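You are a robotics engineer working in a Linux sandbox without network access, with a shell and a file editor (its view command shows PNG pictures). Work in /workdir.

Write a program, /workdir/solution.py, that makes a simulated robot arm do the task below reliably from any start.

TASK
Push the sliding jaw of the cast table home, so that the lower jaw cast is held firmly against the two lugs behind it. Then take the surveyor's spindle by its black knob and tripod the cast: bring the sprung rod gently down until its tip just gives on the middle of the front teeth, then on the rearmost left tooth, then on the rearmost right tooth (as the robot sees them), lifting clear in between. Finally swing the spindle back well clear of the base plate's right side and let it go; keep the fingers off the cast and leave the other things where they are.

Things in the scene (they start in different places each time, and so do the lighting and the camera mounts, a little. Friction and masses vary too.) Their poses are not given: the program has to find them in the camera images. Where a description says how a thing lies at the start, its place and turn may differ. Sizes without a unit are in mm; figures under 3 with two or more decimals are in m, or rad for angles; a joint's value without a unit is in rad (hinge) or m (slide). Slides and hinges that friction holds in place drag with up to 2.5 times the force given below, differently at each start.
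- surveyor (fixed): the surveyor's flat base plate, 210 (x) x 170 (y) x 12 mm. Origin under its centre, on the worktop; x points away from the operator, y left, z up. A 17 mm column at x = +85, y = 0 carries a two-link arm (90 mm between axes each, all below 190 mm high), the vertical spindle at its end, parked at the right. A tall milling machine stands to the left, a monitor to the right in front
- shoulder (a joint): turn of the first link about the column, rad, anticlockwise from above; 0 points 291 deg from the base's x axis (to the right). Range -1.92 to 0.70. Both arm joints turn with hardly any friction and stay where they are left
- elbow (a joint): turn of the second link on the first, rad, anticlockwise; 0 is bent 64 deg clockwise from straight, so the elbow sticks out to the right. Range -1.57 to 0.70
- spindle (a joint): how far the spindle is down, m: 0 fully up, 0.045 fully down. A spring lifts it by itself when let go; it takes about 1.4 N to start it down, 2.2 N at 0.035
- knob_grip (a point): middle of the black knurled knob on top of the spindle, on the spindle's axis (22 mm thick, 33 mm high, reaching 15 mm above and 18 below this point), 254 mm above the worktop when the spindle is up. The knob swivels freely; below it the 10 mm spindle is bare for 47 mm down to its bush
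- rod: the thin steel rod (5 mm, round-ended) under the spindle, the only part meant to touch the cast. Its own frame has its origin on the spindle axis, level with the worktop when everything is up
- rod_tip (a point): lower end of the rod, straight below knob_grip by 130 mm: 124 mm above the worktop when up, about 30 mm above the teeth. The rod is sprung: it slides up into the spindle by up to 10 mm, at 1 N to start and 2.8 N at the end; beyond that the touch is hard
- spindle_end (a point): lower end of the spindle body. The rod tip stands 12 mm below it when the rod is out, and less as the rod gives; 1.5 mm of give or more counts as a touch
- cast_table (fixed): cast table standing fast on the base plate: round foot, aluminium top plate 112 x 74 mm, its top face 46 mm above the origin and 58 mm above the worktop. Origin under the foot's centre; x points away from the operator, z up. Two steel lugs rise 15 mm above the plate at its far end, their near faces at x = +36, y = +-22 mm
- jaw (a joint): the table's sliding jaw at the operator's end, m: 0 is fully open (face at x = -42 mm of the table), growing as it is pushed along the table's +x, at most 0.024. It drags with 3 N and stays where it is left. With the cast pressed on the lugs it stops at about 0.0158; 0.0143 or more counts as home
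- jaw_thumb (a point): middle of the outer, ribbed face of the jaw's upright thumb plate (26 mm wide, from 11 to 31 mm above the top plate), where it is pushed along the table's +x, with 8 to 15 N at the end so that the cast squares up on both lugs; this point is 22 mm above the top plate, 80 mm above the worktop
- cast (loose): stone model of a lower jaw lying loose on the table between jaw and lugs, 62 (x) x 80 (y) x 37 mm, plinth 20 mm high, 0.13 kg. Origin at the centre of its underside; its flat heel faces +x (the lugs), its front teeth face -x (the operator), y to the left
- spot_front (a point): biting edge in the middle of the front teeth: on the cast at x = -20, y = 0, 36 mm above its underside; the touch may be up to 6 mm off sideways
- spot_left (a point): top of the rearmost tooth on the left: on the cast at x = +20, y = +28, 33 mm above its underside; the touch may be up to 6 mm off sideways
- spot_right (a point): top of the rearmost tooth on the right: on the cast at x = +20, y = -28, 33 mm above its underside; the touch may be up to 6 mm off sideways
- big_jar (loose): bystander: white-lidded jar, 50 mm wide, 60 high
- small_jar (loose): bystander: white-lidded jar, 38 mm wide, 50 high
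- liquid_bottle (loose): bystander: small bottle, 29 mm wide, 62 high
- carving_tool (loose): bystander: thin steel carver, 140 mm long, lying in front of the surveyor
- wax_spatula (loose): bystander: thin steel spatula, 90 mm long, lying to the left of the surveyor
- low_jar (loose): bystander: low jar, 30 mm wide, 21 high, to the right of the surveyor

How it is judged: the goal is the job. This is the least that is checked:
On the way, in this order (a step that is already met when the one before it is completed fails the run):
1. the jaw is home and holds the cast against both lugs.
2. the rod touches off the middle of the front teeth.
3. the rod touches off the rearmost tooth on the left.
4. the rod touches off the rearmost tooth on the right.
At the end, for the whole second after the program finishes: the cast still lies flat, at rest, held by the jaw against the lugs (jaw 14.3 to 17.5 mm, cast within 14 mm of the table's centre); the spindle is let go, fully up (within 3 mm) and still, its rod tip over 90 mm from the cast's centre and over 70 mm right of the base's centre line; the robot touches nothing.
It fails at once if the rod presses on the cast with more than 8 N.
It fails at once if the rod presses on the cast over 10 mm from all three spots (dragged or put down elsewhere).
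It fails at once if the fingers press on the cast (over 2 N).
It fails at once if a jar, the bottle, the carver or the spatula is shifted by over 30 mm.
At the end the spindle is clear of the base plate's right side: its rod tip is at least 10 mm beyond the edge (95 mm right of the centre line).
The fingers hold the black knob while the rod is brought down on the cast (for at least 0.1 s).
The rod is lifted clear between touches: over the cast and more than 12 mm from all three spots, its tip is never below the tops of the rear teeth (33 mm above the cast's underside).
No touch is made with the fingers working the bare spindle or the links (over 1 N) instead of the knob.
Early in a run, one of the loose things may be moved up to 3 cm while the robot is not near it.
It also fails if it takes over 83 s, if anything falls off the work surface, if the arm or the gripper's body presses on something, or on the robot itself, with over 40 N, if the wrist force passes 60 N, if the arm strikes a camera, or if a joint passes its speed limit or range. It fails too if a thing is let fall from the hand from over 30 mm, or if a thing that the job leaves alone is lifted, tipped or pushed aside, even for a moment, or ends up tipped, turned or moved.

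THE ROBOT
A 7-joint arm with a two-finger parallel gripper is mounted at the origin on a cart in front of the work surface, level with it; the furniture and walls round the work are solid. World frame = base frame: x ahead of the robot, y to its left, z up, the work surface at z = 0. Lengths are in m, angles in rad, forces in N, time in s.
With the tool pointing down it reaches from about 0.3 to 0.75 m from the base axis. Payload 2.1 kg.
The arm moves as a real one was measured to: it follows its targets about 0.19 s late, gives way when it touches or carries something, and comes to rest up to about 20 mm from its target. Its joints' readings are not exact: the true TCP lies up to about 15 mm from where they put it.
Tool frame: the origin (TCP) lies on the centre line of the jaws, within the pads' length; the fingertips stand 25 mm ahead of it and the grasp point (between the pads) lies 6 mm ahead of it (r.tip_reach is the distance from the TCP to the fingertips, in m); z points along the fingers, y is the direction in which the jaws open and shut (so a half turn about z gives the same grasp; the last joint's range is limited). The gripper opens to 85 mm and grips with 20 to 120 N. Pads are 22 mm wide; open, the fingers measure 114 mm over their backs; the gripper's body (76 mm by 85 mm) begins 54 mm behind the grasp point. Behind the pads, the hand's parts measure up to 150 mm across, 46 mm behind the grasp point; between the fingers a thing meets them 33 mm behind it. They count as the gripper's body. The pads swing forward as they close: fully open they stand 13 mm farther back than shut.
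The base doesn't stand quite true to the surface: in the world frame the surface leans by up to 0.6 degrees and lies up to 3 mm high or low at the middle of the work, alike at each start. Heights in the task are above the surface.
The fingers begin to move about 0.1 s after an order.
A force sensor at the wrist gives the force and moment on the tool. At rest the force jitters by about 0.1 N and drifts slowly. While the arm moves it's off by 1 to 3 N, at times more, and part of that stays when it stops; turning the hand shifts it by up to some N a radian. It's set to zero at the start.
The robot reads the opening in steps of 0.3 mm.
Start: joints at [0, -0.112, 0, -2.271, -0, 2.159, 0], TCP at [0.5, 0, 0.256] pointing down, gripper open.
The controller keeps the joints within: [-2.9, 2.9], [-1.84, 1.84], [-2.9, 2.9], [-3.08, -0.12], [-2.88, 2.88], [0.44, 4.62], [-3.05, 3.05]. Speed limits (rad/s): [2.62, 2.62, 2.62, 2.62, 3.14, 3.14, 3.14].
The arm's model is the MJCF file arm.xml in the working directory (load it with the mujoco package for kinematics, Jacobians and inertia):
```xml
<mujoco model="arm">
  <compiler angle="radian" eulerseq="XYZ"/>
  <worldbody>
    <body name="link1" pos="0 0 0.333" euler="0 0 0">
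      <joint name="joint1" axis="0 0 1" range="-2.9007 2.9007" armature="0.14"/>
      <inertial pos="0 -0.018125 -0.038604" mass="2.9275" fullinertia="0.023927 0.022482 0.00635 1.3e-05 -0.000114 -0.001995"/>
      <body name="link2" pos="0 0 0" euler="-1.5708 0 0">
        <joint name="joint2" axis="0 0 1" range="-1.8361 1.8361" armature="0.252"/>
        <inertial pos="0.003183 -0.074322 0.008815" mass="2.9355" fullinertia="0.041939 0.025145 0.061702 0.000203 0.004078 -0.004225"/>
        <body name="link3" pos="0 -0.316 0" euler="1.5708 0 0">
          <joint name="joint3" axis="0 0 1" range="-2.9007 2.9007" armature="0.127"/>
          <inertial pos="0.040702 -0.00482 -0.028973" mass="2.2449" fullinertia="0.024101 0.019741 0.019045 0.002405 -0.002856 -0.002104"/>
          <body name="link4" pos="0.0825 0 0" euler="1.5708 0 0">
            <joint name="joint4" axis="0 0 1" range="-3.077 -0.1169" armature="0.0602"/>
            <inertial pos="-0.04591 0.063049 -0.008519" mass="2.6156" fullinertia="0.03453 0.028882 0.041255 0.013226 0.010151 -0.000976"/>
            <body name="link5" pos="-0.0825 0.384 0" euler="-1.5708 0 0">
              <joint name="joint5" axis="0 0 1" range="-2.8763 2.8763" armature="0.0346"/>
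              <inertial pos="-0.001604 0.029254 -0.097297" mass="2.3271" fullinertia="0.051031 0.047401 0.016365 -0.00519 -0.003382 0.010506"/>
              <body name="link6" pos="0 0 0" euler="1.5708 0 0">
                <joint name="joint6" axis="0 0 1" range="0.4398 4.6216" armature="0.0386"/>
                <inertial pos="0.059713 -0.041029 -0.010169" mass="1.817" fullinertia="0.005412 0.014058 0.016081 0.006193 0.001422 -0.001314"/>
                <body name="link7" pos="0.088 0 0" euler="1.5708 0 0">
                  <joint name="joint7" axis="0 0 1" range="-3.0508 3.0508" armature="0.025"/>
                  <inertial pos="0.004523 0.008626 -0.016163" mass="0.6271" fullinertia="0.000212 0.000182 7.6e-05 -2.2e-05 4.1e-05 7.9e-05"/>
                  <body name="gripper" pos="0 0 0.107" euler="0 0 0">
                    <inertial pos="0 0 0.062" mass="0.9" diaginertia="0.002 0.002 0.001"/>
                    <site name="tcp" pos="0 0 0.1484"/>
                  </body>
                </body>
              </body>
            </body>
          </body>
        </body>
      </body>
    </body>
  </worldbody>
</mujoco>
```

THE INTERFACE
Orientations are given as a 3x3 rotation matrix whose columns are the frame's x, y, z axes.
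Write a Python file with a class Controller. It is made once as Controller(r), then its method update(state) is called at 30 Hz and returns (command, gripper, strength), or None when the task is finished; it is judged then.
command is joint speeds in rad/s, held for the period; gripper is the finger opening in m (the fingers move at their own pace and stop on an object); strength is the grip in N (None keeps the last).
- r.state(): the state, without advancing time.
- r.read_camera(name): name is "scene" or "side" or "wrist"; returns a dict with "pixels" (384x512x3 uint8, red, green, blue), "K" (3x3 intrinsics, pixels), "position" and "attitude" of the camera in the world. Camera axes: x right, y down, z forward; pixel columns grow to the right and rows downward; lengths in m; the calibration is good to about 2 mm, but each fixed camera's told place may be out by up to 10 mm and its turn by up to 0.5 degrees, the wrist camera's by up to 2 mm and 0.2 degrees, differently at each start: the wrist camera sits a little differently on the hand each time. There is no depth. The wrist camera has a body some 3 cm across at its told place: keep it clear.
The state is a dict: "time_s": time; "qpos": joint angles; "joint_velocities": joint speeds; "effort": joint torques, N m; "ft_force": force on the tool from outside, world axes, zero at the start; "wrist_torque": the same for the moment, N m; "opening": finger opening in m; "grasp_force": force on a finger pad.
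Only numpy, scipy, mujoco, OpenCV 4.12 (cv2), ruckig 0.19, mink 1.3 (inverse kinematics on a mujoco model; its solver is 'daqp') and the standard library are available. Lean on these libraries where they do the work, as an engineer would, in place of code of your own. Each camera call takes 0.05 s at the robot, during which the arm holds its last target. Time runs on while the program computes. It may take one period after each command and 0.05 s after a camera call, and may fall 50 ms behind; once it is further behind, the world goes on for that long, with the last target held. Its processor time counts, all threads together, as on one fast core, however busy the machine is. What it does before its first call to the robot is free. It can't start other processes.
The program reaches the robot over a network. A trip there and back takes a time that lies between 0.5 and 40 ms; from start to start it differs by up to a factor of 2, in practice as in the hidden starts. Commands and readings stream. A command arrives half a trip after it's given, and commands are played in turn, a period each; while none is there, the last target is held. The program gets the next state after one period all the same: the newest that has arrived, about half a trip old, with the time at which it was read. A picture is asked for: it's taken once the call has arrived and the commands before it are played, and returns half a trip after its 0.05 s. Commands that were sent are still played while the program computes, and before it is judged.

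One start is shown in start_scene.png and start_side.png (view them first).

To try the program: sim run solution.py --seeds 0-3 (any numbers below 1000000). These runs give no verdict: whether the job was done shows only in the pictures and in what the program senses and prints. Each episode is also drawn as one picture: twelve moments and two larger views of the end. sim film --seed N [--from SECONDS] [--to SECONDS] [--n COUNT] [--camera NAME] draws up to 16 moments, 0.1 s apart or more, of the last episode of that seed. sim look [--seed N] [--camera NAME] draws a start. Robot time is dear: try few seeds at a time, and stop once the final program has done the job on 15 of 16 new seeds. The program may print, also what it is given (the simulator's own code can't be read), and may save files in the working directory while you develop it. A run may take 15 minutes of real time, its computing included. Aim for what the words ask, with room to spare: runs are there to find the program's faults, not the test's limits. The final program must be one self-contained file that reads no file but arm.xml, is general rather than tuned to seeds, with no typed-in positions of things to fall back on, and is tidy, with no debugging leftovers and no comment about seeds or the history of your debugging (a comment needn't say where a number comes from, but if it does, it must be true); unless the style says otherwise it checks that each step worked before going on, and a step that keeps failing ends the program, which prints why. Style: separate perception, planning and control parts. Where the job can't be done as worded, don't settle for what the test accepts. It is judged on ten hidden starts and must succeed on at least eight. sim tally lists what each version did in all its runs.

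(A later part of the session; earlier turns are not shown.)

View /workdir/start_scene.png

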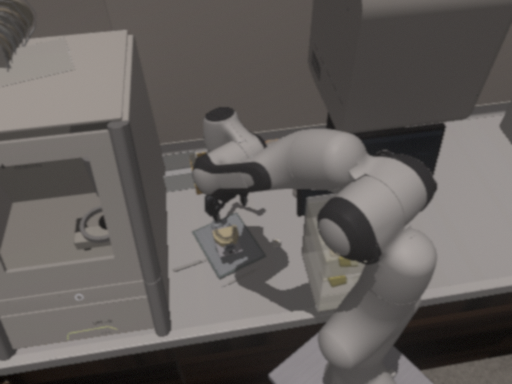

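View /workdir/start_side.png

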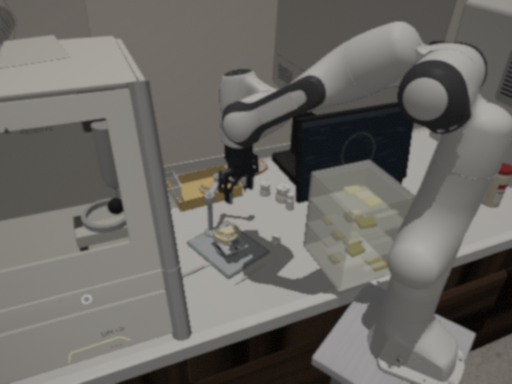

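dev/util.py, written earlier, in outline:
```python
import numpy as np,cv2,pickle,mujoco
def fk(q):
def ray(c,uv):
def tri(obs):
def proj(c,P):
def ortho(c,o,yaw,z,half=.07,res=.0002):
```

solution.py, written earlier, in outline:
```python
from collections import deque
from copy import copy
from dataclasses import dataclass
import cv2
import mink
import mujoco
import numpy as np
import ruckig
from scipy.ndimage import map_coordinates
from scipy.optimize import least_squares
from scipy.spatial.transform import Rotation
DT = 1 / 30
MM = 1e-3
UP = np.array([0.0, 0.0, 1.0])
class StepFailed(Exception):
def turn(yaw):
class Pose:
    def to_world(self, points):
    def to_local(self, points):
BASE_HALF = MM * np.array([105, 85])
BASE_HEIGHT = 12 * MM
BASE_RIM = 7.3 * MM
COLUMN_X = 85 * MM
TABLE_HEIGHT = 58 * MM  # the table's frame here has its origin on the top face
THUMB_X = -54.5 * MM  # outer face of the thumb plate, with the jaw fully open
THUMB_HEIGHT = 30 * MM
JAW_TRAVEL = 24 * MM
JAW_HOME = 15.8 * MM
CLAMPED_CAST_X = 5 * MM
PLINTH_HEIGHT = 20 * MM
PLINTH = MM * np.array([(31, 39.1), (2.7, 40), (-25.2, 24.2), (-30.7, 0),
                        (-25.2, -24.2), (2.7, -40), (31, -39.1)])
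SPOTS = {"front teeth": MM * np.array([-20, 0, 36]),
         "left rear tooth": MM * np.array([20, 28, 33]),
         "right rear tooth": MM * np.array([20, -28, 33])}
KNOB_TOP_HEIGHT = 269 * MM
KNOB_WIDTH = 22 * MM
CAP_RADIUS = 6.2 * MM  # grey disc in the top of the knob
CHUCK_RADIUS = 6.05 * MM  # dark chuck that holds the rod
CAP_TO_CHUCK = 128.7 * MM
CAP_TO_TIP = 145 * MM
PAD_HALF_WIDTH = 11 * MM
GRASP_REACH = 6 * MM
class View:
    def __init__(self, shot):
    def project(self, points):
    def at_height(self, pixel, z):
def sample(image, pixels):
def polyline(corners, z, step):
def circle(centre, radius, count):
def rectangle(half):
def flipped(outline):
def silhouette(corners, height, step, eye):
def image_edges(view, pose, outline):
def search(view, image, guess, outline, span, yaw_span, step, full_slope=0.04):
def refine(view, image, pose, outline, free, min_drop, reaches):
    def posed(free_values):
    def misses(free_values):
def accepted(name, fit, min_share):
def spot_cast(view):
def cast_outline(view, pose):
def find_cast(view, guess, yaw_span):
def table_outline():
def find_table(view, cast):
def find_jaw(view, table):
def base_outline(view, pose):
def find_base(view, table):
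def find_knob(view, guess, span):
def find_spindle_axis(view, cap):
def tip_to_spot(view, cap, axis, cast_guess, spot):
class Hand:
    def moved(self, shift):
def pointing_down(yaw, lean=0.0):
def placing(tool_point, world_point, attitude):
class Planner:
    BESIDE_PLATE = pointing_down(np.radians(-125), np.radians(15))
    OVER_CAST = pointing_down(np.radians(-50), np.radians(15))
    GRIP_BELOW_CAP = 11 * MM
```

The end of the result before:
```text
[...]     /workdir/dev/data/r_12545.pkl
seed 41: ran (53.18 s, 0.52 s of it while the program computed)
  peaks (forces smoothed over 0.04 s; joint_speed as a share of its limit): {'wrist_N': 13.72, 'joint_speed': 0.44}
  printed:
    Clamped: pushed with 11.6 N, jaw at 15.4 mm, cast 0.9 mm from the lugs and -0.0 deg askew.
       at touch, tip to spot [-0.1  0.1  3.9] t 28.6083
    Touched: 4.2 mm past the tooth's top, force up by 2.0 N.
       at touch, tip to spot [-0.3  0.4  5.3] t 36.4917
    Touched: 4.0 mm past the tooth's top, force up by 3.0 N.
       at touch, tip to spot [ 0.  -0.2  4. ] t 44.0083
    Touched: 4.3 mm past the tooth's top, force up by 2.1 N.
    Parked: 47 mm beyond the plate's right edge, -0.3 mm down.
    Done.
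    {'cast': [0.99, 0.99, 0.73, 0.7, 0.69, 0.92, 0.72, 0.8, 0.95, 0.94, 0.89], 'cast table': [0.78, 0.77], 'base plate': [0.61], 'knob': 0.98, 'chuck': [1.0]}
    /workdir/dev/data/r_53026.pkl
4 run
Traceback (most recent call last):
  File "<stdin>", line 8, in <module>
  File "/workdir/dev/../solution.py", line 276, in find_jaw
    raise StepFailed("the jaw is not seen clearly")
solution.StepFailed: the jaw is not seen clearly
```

```bash
cd /workdir/dev; cat > audit.py <<'E'
import sys;sys.path.insert(0,'..')
from util import *
from solution import *
import glob
from scipy.ndimage import uniform_filter1d
ims=[]
for f in sorted(glob.glob('data/r_*.pkl')):
    log,pics,G=pickle.load(open(f,'rb'))
    v=View(pics[2][1]);c=find_cast(v,spot_cast(v),.25);tb=find_table(v,c);j=find_jaw(v,tb)*1e3
    t=np.array([s['time_s'] for s,q in log]);Z=np.array([fk(s['qpos'])[0][2] for s,q in log])*1e3;F=np.array([s['ft_force'] for s,q in log]);Q=np.array([s['qpos'] for s,q in log])
    Fs=uniform_filter1d(F,3,axis=0);gives=[]
    from scipy.signal import find_peaks
    for i in find_peaks(-Z*(t>20)-400*(t<=20),prominence=15,distance=90)[0]:
        if Z[i]>245: continue
        a=i
        while Z[a]<Z[i]+13:a-=1
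        seg=F[a:i,2];k=min(range(8,len(seg)-8),key=lambda k:np.var(seg[max(0,k-12):k])*0-(seg[k:k+6].mean()-seg[k-6:k].mean()))
        gives.append(round(Z[a+k]-Z[i],1))
    print(f,'jaw %.1f'%j,'give',gives,'max lateral after push %.1f'%np.linalg.norm(Fs[t>10.5,:2],axis=1).max(),'before push %.1f'%np.linalg.norm(Fs[t<4.8],axis=1).max(),'q7max %.2f'%Q[:,6].max())
    im=cv2.cvtColor(np.clip(v.yellow*500+60,0,255).astype('u1'),8);u0=v.project(c.origin).astype(int)-60;im=cv2.resize(im[u0[1]:u0[1]+120,u0[0]:u0[0]+120],None,fx=3,fy=3,interpolation=cv2.INTER_CUBIC)
    for s in SPOTS.values(): cv2.circle(im,tuple(np.round((v.project(c.to_world(s))-u0+.5)*3-.5).astype(int)),2,(0,0,255),-1)
    ims.append(im)
cv2.imwrite('s.png',np.vstack([np.hstack(ims[i:i+4]) for i in (0,4)]))
E
python audit.py
```

View /workdir/dev/s.png

```bash
cd /workdir; sed -n '/^class Controller/,$p' solution.py; awk 'length>100' solution.py
```

```text
data/r_12545.pkl jaw 15.9 give [np.float64(6.6), np.float64(5.8), np.float64(5.4)] max lateral after push 2.5 before push 1.5 q7max 1.91
data/r_42588.pkl jaw 15.9 give [np.float64(6.0), np.float64(5.4), np.float64(5.5)] max lateral after push 1.7 before push 1.5 q7max 0.99
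data/r_44704.pkl jaw 15.6 give [np.float64(5.1), np.float64(4.6), np.float64(5.0)] max lateral after push 1.4 before push 2.0 q7max 1.05
data/r_48487.pkl jaw 16.4 give [np.float64(4.3), np.float64(5.1), np.float64(3.3)] max lateral after push 1.5 before push 1.3 q7max 1.11
data/r_53026.pkl jaw 15.3 give [np.float64(5.3), np.float64(8.5), np.float64(4.8)] max lateral after push 1.7 before push 2.0 q7max 2.25
data/r_57421.pkl jaw 15.8 give [np.float64(5.8), np.float64(5.0), np.float64(4.8)] max lateral after push 1.9 before push 1.3 q7max 2.08
data/r_59449.pkl jaw 16.4 give [np.float64(5.6), np.float64(5.6), np.float64(4.1)] max lateral after push 1.3 before push 1.4 q7max 1.09
data/r_59456.pkl jaw 15.1 give [np.float64(5.7), np.float64(5.3), np.float64(4.7)] max lateral after push 1.9 before push 1.6 q7max 1.08
data/r_59462.pkl jaw 15.7 give [np.float64(3.8), np.float64(5.7), np.float64(4.3)] max lateral after push 1.8 before push 1.5 q7max 1.12
data/r_68155.pkl jaw 15.6 give [np.float64(4.7), np.float64(4.5), np.float64(4.4)] max lateral after push 1.6 before push 1.5 q7max 2.16
data/r_96331.pkl jaw 15.9 give [np.float64(3.9), np.float64(1.5), np.float64(5.1)] max lateral after push 1.7 before push 2.0 q7max 1.21
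```

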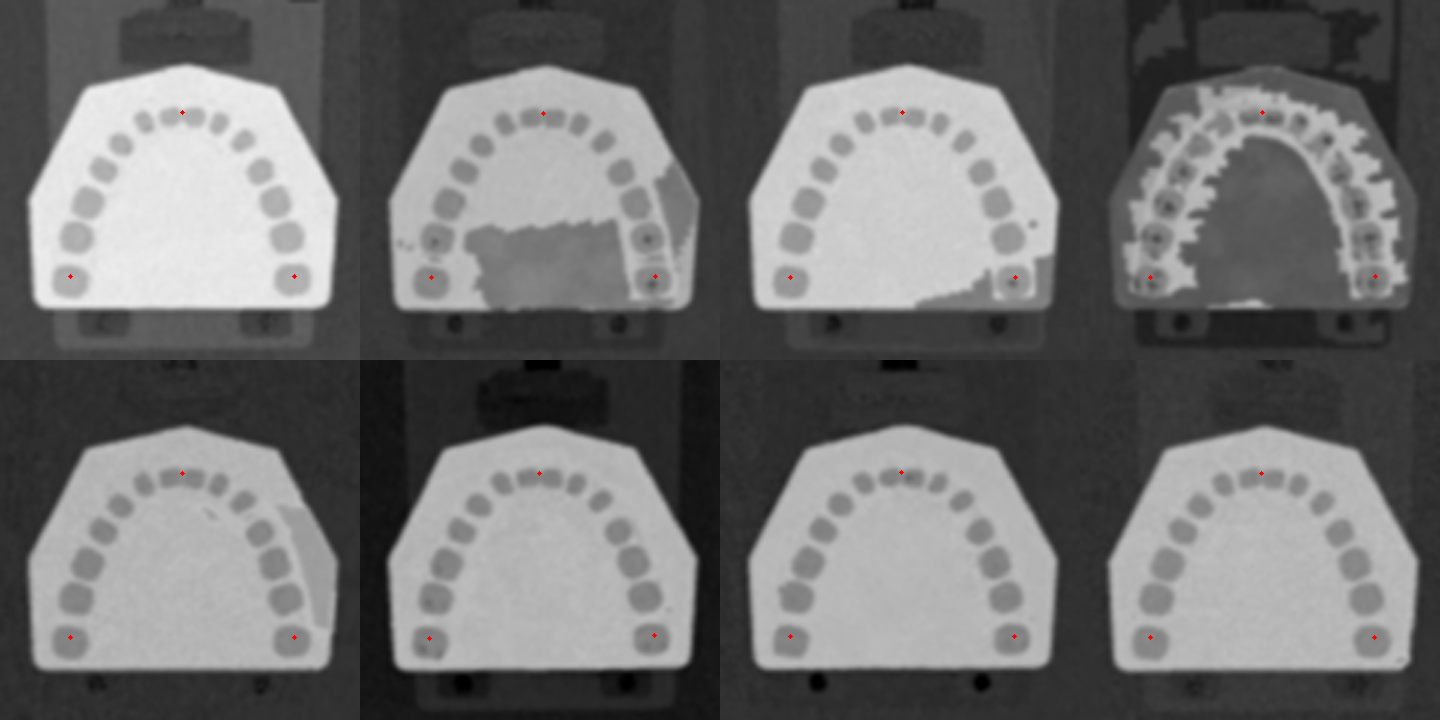

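```text
class Controller:
    TRIES = 3
    FAST, CAREFUL, PUSH_SPEED, TOUCH_SPEED = 0.2, 0.08, 0.014, 0.01
    MAX_STRAY_FORCE = 8.0
    PUSH_FORCE = 12.5
    GRIP_FORCE = 40.0
    KNOB_OPENING = 50 * MM
    CARRY_DROP = 9 * MM  # keeps the carried spindle off its top stop
    CARRY_CLEARANCE = 22 * MM
    AIM_CLEARANCE = 10 * MM
    GIVE = 5 * MM
    MIN_TOUCH_FORCE, MAX_TOUCH_FORCE = 1.1, 4.5

    def __init__(self, robot):
        self.robot = robot
        self.arm = Arm()
        self.opening = 0.0
        self.forces = deque(maxlen=5)
        self.axis_in_camera = None
        self.steps = self.run()

    def update(self, state):
        self.state = state
        self.forces.append(state["ft_force"])
        command = next(self.steps, None)
        return None if command is None else (command, self.opening, self.GRIP_FORCE)

    def run(self):
        self.arm.start(self.state["qpos"])
        try:
            table, base = yield from self.attempt("finding the surveyor", self.survey)
            cast = yield from self.attempt("clamping the cast", self.clamp, table)
            cap = yield from self.attempt("taking the knob", self.take_knob, base)
            yield from self.shift(-self.CARRY_DROP * UP, self.CAREFUL)
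            for name, spot in SPOTS.items():
                yield from self.attempt(f"touching the {name}", self.touch, cast, spot)
            yield from self.park(base, cap[2])
            print("Done.")
        except StepFailed as reason:
            print(f"Stopped: {reason}.")

    def attempt(self, name, step, *args):
        for _ in range(self.TRIES):
            try:
                return (yield from step(*args))
            except StepFailed as error:
                print(f"Trouble {name}: {error}.")
        raise StepFailed(f"{name} failed {self.TRIES} times")

    # Sensing and moving

    @property
    def hand(self):
        return self.arm.hand_at(self.state["qpos"])

    @property
    def force(self):
        return np.mean(self.forces, axis=0)

    def follow(self, goal, soft_axis=None):
        return self.arm.command(self.state["qpos"], goal, soft_axis)

    def wait(self, seconds):
        for _ in range(round(seconds / DT)):
            yield self.follow(self.arm.goal)

    def settle(self):
        """Wait, for little more than a second, until the hand is still and at its goal."""
        yield from self.wait(0.25)
        for _ in range(30):
            near = np.linalg.norm(self.hand.position - self.arm.goal.position) < MM
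            if near and np.abs(self.state["joint_velocities"]).max() < 0.01:
                return
            yield self.follow(self.arm.goal)

    def move(self, goal, speed):
        """Move in a straight line; on meeting something, go back and fail."""
        start = self.arm.goal
        for hand in straight_path(start, goal, speed):
            if np.linalg.norm(self.force) > self.MAX_STRAY_FORCE:
                for back in straight_path(self.arm.goal, start, self.CAREFUL):
                    yield self.follow(back)
                raise StepFailed("the hand met something on its way")
            yield self.follow(hand)

    def shift(self, offset, speed):
        yield from self.move(self.arm.goal.moved(offset), speed)

    def see(self, perceive, sidestep=8 * MM):
        """Apply `perceive` to a wrist picture; if it fails, try again from nearby."""
        for remaining in reversed(range(self.TRIES)):
            yield from self.settle()
            try:
                return perceive(View(self.robot.read_camera("wrist")))
            except StepFailed as error:
                if not remaining:
                    raise
                print(f"Looking again: {error}.")
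            yield from self.shift(sidestep * turn(2.0 * remaining)[:, 0], self.CAREFUL)

    # Steps

    def survey(self):
        """Find the cast table and the base plate."""
        def perceive(view):
            table = find_table(view, find_cast(view, spot_cast(view), 0.25))
            return table, find_base(view, table)

        view = View(self.robot.read_camera("wrist"))
        self.plan = Planner(self.hand, view, self.robot.tip_reach)
        yield from self.move(self.plan.over_table(spot_cast(view)), self.FAST)
        return (yield from self.see(perceive))

    def clamp(self, table):
        """Push the jaw home with shut fingers, check it by sight and return the cast's pose."""
        def perceive(view):
            cast = find_cast(view, table, 0.15)
            table_now = find_table(view, cast)
            return cast, table_now, find_jaw(view, table_now)

        start = self.plan.before_jaw(table)
        yield from self.move(start.moved(45 * MM * UP), self.FAST)
        yield from self.move(start, self.CAREFUL)
        yield from self.settle()
        push = yield from self.push(turn(table.yaw)[:, 0])
        yield from self.shift(45 * MM * UP, self.FAST)
        yield from self.move(self.plan.over_table(table), self.FAST)

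        cast, table, jaw = yield from self.see(perceive)
        gap = CLAMPED_CAST_X - table.to_local(cast.origin)[0]
        skew = np.degrees(cast.yaw - table.yaw)
        report = (f"pushed with {push:.1f} N, jaw at {jaw / MM:.1f} mm, "
                  f"cast {gap / MM:.1f} mm from the lugs and {skew:.1f} deg askew")
        if push < 8 or max(abs(jaw - JAW_HOME), gap) > 1.7 * MM or abs(skew) > 2:
            raise StepFailed(report)
        print(f"Clamped: {report}.")
        return cast

    def push(self, ahead):
        """Press ahead until the pushing force has held for a moment, then back off."""
        start, idle = self.arm.goal, self.force
        held = 0.0
        for _ in range(round(9 / DT)):
            push = (idle - self.force) @ ahead
            still = np.abs(self.state["joint_velocities"]).max() < 0.02
            held = held + DT if still and push > self.PUSH_FORCE - 1.5 else 0.0
            travel = (self.hand.position - start.position) @ ahead
            if held > 0.5 or travel > self.plan.PUSH_STANDOFF + JAW_TRAVEL:
                break
            speed = np.clip(5 * MM * (self.PUSH_FORCE - push), -self.PUSH_SPEED, self.PUSH_SPEED)
            yield self.follow(self.arm.goal.moved(speed * DT * ahead), ahead)
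        for hand in straight_path(self.arm.goal, start.moved((travel - 12 * MM) * ahead), 0.05):
            yield self.follow(hand, ahead)
        yield from self.wait(0.2)
        return push

    def take_knob(self, base):
        """Grip the knob and return where its cap was."""
        cap = self.plan.knob_search_centre(base)
        lookout = self.plan.on_knob(cap).moved(85 * MM * UP)
        self.opening = self.KNOB_OPENING
        yield from self.shift((lookout.position - self.arm.goal.position) * UP, self.FAST)
        yield from self.move(lookout, self.FAST)
        cap = yield from self.see(lambda view: find_knob(view, cap, 70 * MM))
        yield from self.move(self.plan.on_knob(cap).moved(45 * MM * UP), self.FAST)
        cap = yield from self.see(lambda view: find_knob(view, cap, 12 * MM))
        yield from self.move(self.plan.on_knob(cap), self.CAREFUL)
        yield from self.settle()
        self.opening = 0.0
        yield from self.wait(0.9)
        if abs(self.state["opening"] - KNOB_WIDTH) > 4 * MM or self.state["grasp_force"] < 10:
            reason = f"the fingers closed to {self.state['opening'] / MM:.0f} mm"
            self.opening = self.KNOB_OPENING
            yield from self.wait(0.8)
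            raise StepFailed(reason)
        return cap

    def sight_spot(self, view, cast, spot):
        """The way from the tip of the held rod to a spot."""
        cap = find_knob(view, self.plan.held_cap(self.hand), 8 * MM)
        if self.axis_in_camera is None:
            self.axis_in_camera = find_spindle_axis(view, cap) @ view.attitude
        return tip_to_spot(view, cap, view.attitude @ self.axis_in_camera, cast, spot)

    def aim(self, cast, spot):
        """Bring the rod to hover over a spot; return the hand pose at which it would touch."""
        yield from self.move(self.plan.over_spot(self.arm.goal, cast.to_world(spot)), self.CAREFUL)
        for _ in range(5):
            way = yield from self.see(lambda view: self.sight_spot(view, cast, spot), 3 * MM)
            contact = Hand(self.hand.position + way, self.arm.goal.attitude)
            hover = contact.moved(self.AIM_CLEARANCE * UP)
            if np.linalg.norm(hover.position - self.hand.position) < 2.5 * MM:
                return contact
            yield from self.move(hover, self.CAREFUL / 2)
        raise StepFailed("the rod would not line up over the spot")

    def lower(self, goal, idle):
        """Bring the rod down gently; stop short if it meets more than its spring."""
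        for hand in straight_path(self.arm.goal, goal, self.TOUCH_SPEED):
            if self.force[2] - idle[2] > self.MAX_TOUCH_FORCE:
                break
            yield self.follow(hand)
        yield from self.wait(0.5)
        return self.force[2] - idle[2]

    def touch(self, cast, spot):
        """Press the rod on a spot until it gives, check that by force, and lift it clear."""
        contact = yield from self.aim(cast, spot)
        yield from self.move(contact.moved(self.AIM_CLEARANCE * UP), self.TOUCH_SPEED)
        yield from self.settle()
        idle = self.force
        rise = yield from self.lower(contact.moved(-self.GIVE * UP), idle)
        if rise < self.MIN_TOUCH_FORCE:
            rise = yield from self.lower(contact.moved(-(self.GIVE + 2 * MM) * UP), idle)
        give = contact.position[2] - self.hand.position[2]
        yield from self.move(contact.moved(self.CARRY_CLEARANCE * UP), self.CAREFUL / 2)
        report = f"{give / MM:.1f} mm past the tooth's top, force up by {rise:.1f} N"
        if rise < self.MIN_TOUCH_FORCE or give < 2 * MM:
            raise StepFailed(f"the rod did not give ({report})")
        print(f"Touched: {report}.")

    def park(self, base, cap_height):
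        """Swing the spindle back to the right, let it up, let go and check where it is."""
        rest = self.plan.parking_place(base, cap_height)
        yield from self.move(self.plan.on_knob(rest - self.CARRY_DROP * UP), self.CAREFUL)
        yield from self.move(self.plan.on_knob(rest - MM * UP), self.CAREFUL / 2)
        yield from self.settle()
        self.opening = self.KNOB_OPENING
        yield from self.wait(0.9)
        if self.state["opening"] < self.KNOB_OPENING - 5 * MM:
            raise StepFailed("the fingers did not let go of the knob")
        yield from self.shift(45 * MM * UP, self.CAREFUL)
        cap = yield from self.see(lambda view: find_knob(view, rest, 40 * MM))
        beyond, down = -base.to_local(cap)[1] - BASE_HALF[1], cap_height - cap[2]
        report = f"{beyond / MM:.0f} mm beyond the plate's right edge, {down / MM:.1f} mm down"
        if beyond < 25 * MM or down > 3 * MM:
            raise StepFailed(f"the spindle is not parked ({report})")
        print(f"Parked: {report}.")
        inside = cv2.fillConvexPoly(np.zeros((61, 61), np.float32), np.int32(corners * 16), 1, shift=4)
    return accepted("cast table", refine(view, view.tone, pose, outline, "xyt", 0.05, (2, 1.5)), 0.35)
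    limits.max_velocity, limits.max_acceleration, limits.max_jerk = [speed], [3 * speed], [12 * speed]
        mujoco.mj_jacBody(self.model, self.data, flange[:3], flange[3:], self.model.body("gripper").id)
```

```bash
cd /workdir/dev; cat > o2.py <<'E'
import sys;sys.path.insert(0,'..')
from util import *
from solution import *
import solution as S
out=[];ims=[]
for f in ('53026','96331','48487'):
    log,pics,G=pickle.load(open(f'data/r_{f}.pkl','rb'))
    t=np.array([s['time_s'] for s,q in log]);Z=np.array([fk(s['qpos'])[0][2] for s,q in log])*1e3;F=np.array([s['ft_force'] for s,q in log]);k=(t>24)&(t<46)
    plot(t[k],[('Fz',F[k,2]),('z',np.minimum(Z[k],246))],'t.png',H=160);out.append(cv2.imread('t.png'))
    v=View(pics[2][1]);c=find_cast(v,spot_cast(v),.25);ax=None
    for i in range(5,14):
        v=View(pics[i][1]);p,R=fk(pics[i][2]['qpos']);cap=find_knob(v,p+R@[0,0,.006]+[0,0,.011],.008)
        if ax is None: ax=find_spindle_axis(v,cap)@v.attitude
        way=tip_to_spot(v,cap,v.attitude@ax,c,list(SPOTS.values())[(i-5)//3]);print(f,i,((p+way)*1e3).round(1))
        if i==9:
            cc=find_cast(v,c,.05);u0=v.project(cc.origin).astype(int)-[70,80];im=cv2.cvtColor(np.clip(v.yellow*500+60,0,255).astype('u1'),8);im=cv2.resize(im[u0[1]:u0[1]+140,u0[0]:u0[0]+140],(500,500),interpolation=cv2.INTER_CUBIC)
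            for u in v.project(cc.to_world(cast_outline(v,cc)[:,0])): cv2.circle(im,tuple(np.round((u-u0+.5)*500/140-.5).astype(int)),1,(0,0,255),-1)
            ims.append(im)
cv2.imwrite('s.png',np.vstack(out+[np.hstack(ims)]))
E
python o2.py
```

View /workdir/dev/s.png

```text
53026 5 [464.4  64.4 238.1]
53026 6 [464.5  64.2 238.1]
53026 7 [464.6  64.4 237.7]
53026 8 [502.6  94.7 234.2]
53026 9 [502.9  94.7 232.4]
53026 10 [502.8  95.2 233.8]
53026 11 [506.6  39.  235.9]
53026 12 [506.4  39.3 236.1]
53026 13 [506.4  39.4 235.8]
96331 5 [460.2  19.  235.3]
96331 6 [460.6  19.2 235.9]
96331 7 [460.3  19.7 235.3]
96331 8 [508.2  28.2 232.7]
96331 9 [508.6  28.7 232.5]
96331 10 [508.3  29.2 233. ]
96331 11 [485.9 -23.1 232. ]
96331 12 [485.9 -23.  231.9]
96331 13 [485.8 -22.4 232.2]
48487 5 [522.  -37.4 237.6]
48487 6 [522.4 -37.1 237.6]
48487 7 [522.1 -36.5 237.8]
48487 8 [566.8 -16.7 234.9]
48487 9 [566.7 -16.5 234.4]
48487 10 [566.8 -16.2 234.5]
48487 11 [556.6 -71.9 235.5]
48487 12 [555.9 -71.4 236.1]
48487 13 [556.5 -71.6 235.1]
```

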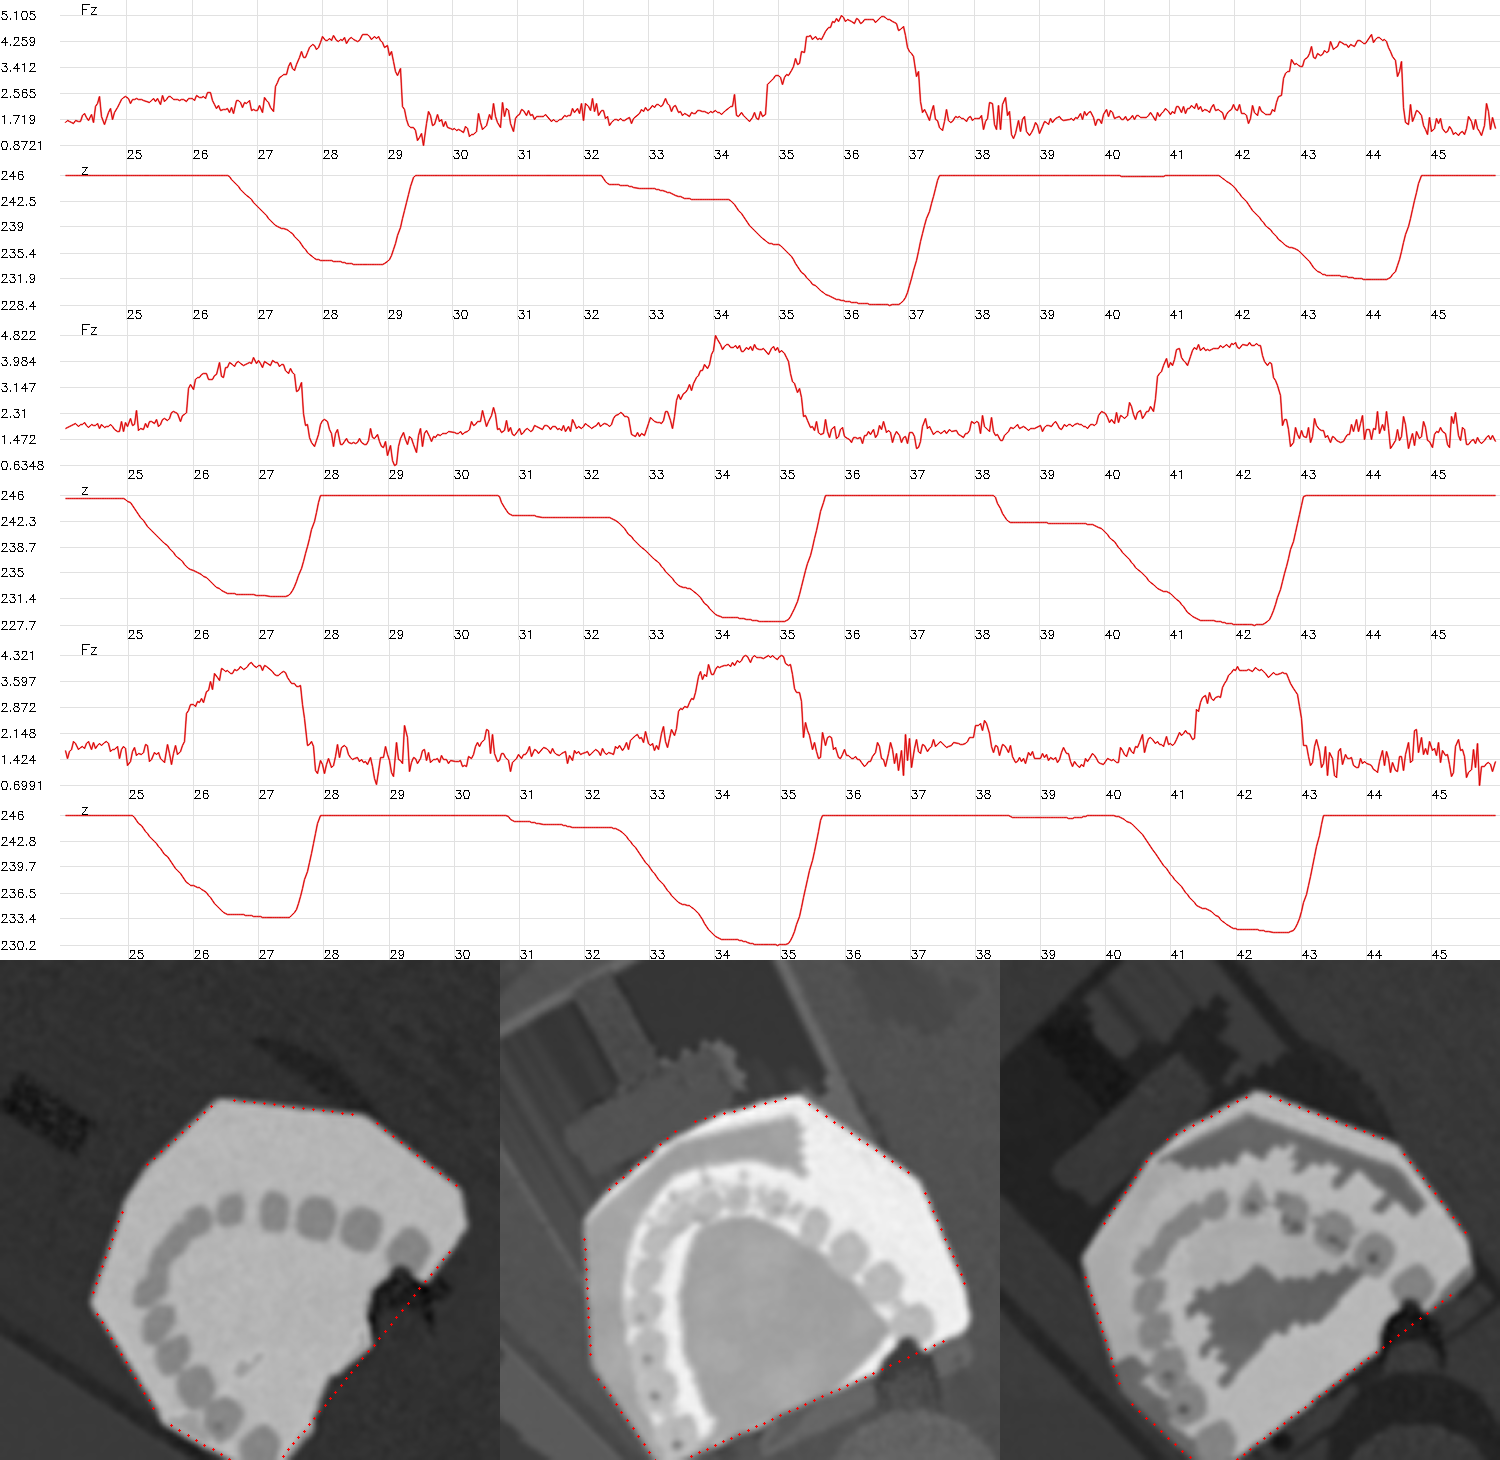

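```bash
cd /workdir/dev; cat > o3.py <<'E'
import sys;sys.path.insert(0,'..')
from util import *
from solution import *
import solution as S,glob
from scipy.signal import find_peaks
cases=[]
for f in sorted(glob.glob('data/r_*.pkl')):
    log,pics,G=pickle.load(open(f,'rb'))
    t=np.array([s['time_s'] for s,q in log]);Z=np.array([fk(s['qpos'])[0][2] for s,q in log])*1e3;F=np.array([s['ft_force'] for s,q in log]);on=[]
    for i in find_peaks(-Z*(t>20)-400*(t<=20),prominence=15,distance=90)[0]:
        if Z[i]>245: continue
        a=i
        while Z[a]<Z[i]+13:a-=1
        seg=F[a:i,2];k=max(range(8,len(seg)-8),key=lambda k:(seg[k:k+3].mean()-seg[k-3:k].mean())*(Z[a+k]-Z[i]>2.5));on.append(Z[a+k])
    v=View(pics[2][1]);c=find_cast(v,spot_cast(v),.25);ax=None;n=3 if len(pics)>13 else 2
    for i in range(5,5+3*n):
        v=View(pics[i][1]);p,R=fk(pics[i][2]['qpos']);cap=find_knob(v,p+R@[0,0,.006]+[0,0,.011],.008)
        if ax is None: ax=find_spindle_axis(v,cap)@v.attitude
        if (i-5)%n<2: cases.append((v,cap,v.attitude@ax,c,list(SPOTS.values())[(i-5)//n],p,on[(i-5)//n]))
for free,reaches in (('xyzt',(4,2,1.5)),('xyzt',(4,2,1.5,.8)),('xyzt',(2.5,1.5,1,.6,.6)),('xyzt',(2,1,.6,.4)),('xyz',(2.5,1.5,1,.6,.6))):
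    def fc(view,guess,ys):
        pose=search(view,view.yellow,guess,cast_outline(view,guess),14*MM,ys if 't' in free else 0,MM)
        return refine(view,view.yellow,pose,cast_outline(view,pose),free,.03,reaches)[0]
    S.find_cast=fc
    e=np.array([(p+tip_to_spot(v,cap,ax,c,s))[2]*1e3-o for v,cap,ax,c,s,p,o in cases]).reshape(-1,6)
    print(free,reaches,'mean',e.mean(0).round(1),'sd %.2f'%e.std(),'range',e.min().round(1),e.max().round(1), e[4].round(1))
E
python o3.py
```

```text
xyzt (4, 2, 1.5) mean [-0.9 -1.  -0.9 -1.4 -0.3 -0.3] sd 0.86 range -4.5 1.0 [-1.1 -1.1 -2.7 -4.5 -0.8 -0.5]
xyzt (4, 2, 1.5, 0.8) mean [-0.9 -1.  -0.7 -1.1 -0.2 -0.3] sd 0.83 range -3.4 1.1 [-1.2 -1.3 -2.6 -3.4 -0.9 -0.6]
xyzt (2.5, 1.5, 1, 0.6, 0.6) mean [-0.9 -0.9 -0.7 -1.1 -0.3 -0.2] sd 0.87 range -3.7 1.1 [-1.1 -1.3 -2.5 -3.7 -0.9 -0.5]
xyzt (2, 1, 0.6, 0.4) mean [-0.8 -0.9 -0.8 -1.2 -0.3 -0.2] sd 0.86 range -4.5 1.1 [-1.3 -1.2 -2.3 -4.5 -0.8 -0.4]
xyz (2.5, 1.5, 1, 0.6, 0.6) mean [-0.7 -1.  -0.8 -1.2 -0.2 -0.3] sd 0.83 range -3.9 1.0 [-1.  -1.4 -2.6 -3.9 -0.9 -0.4]
```

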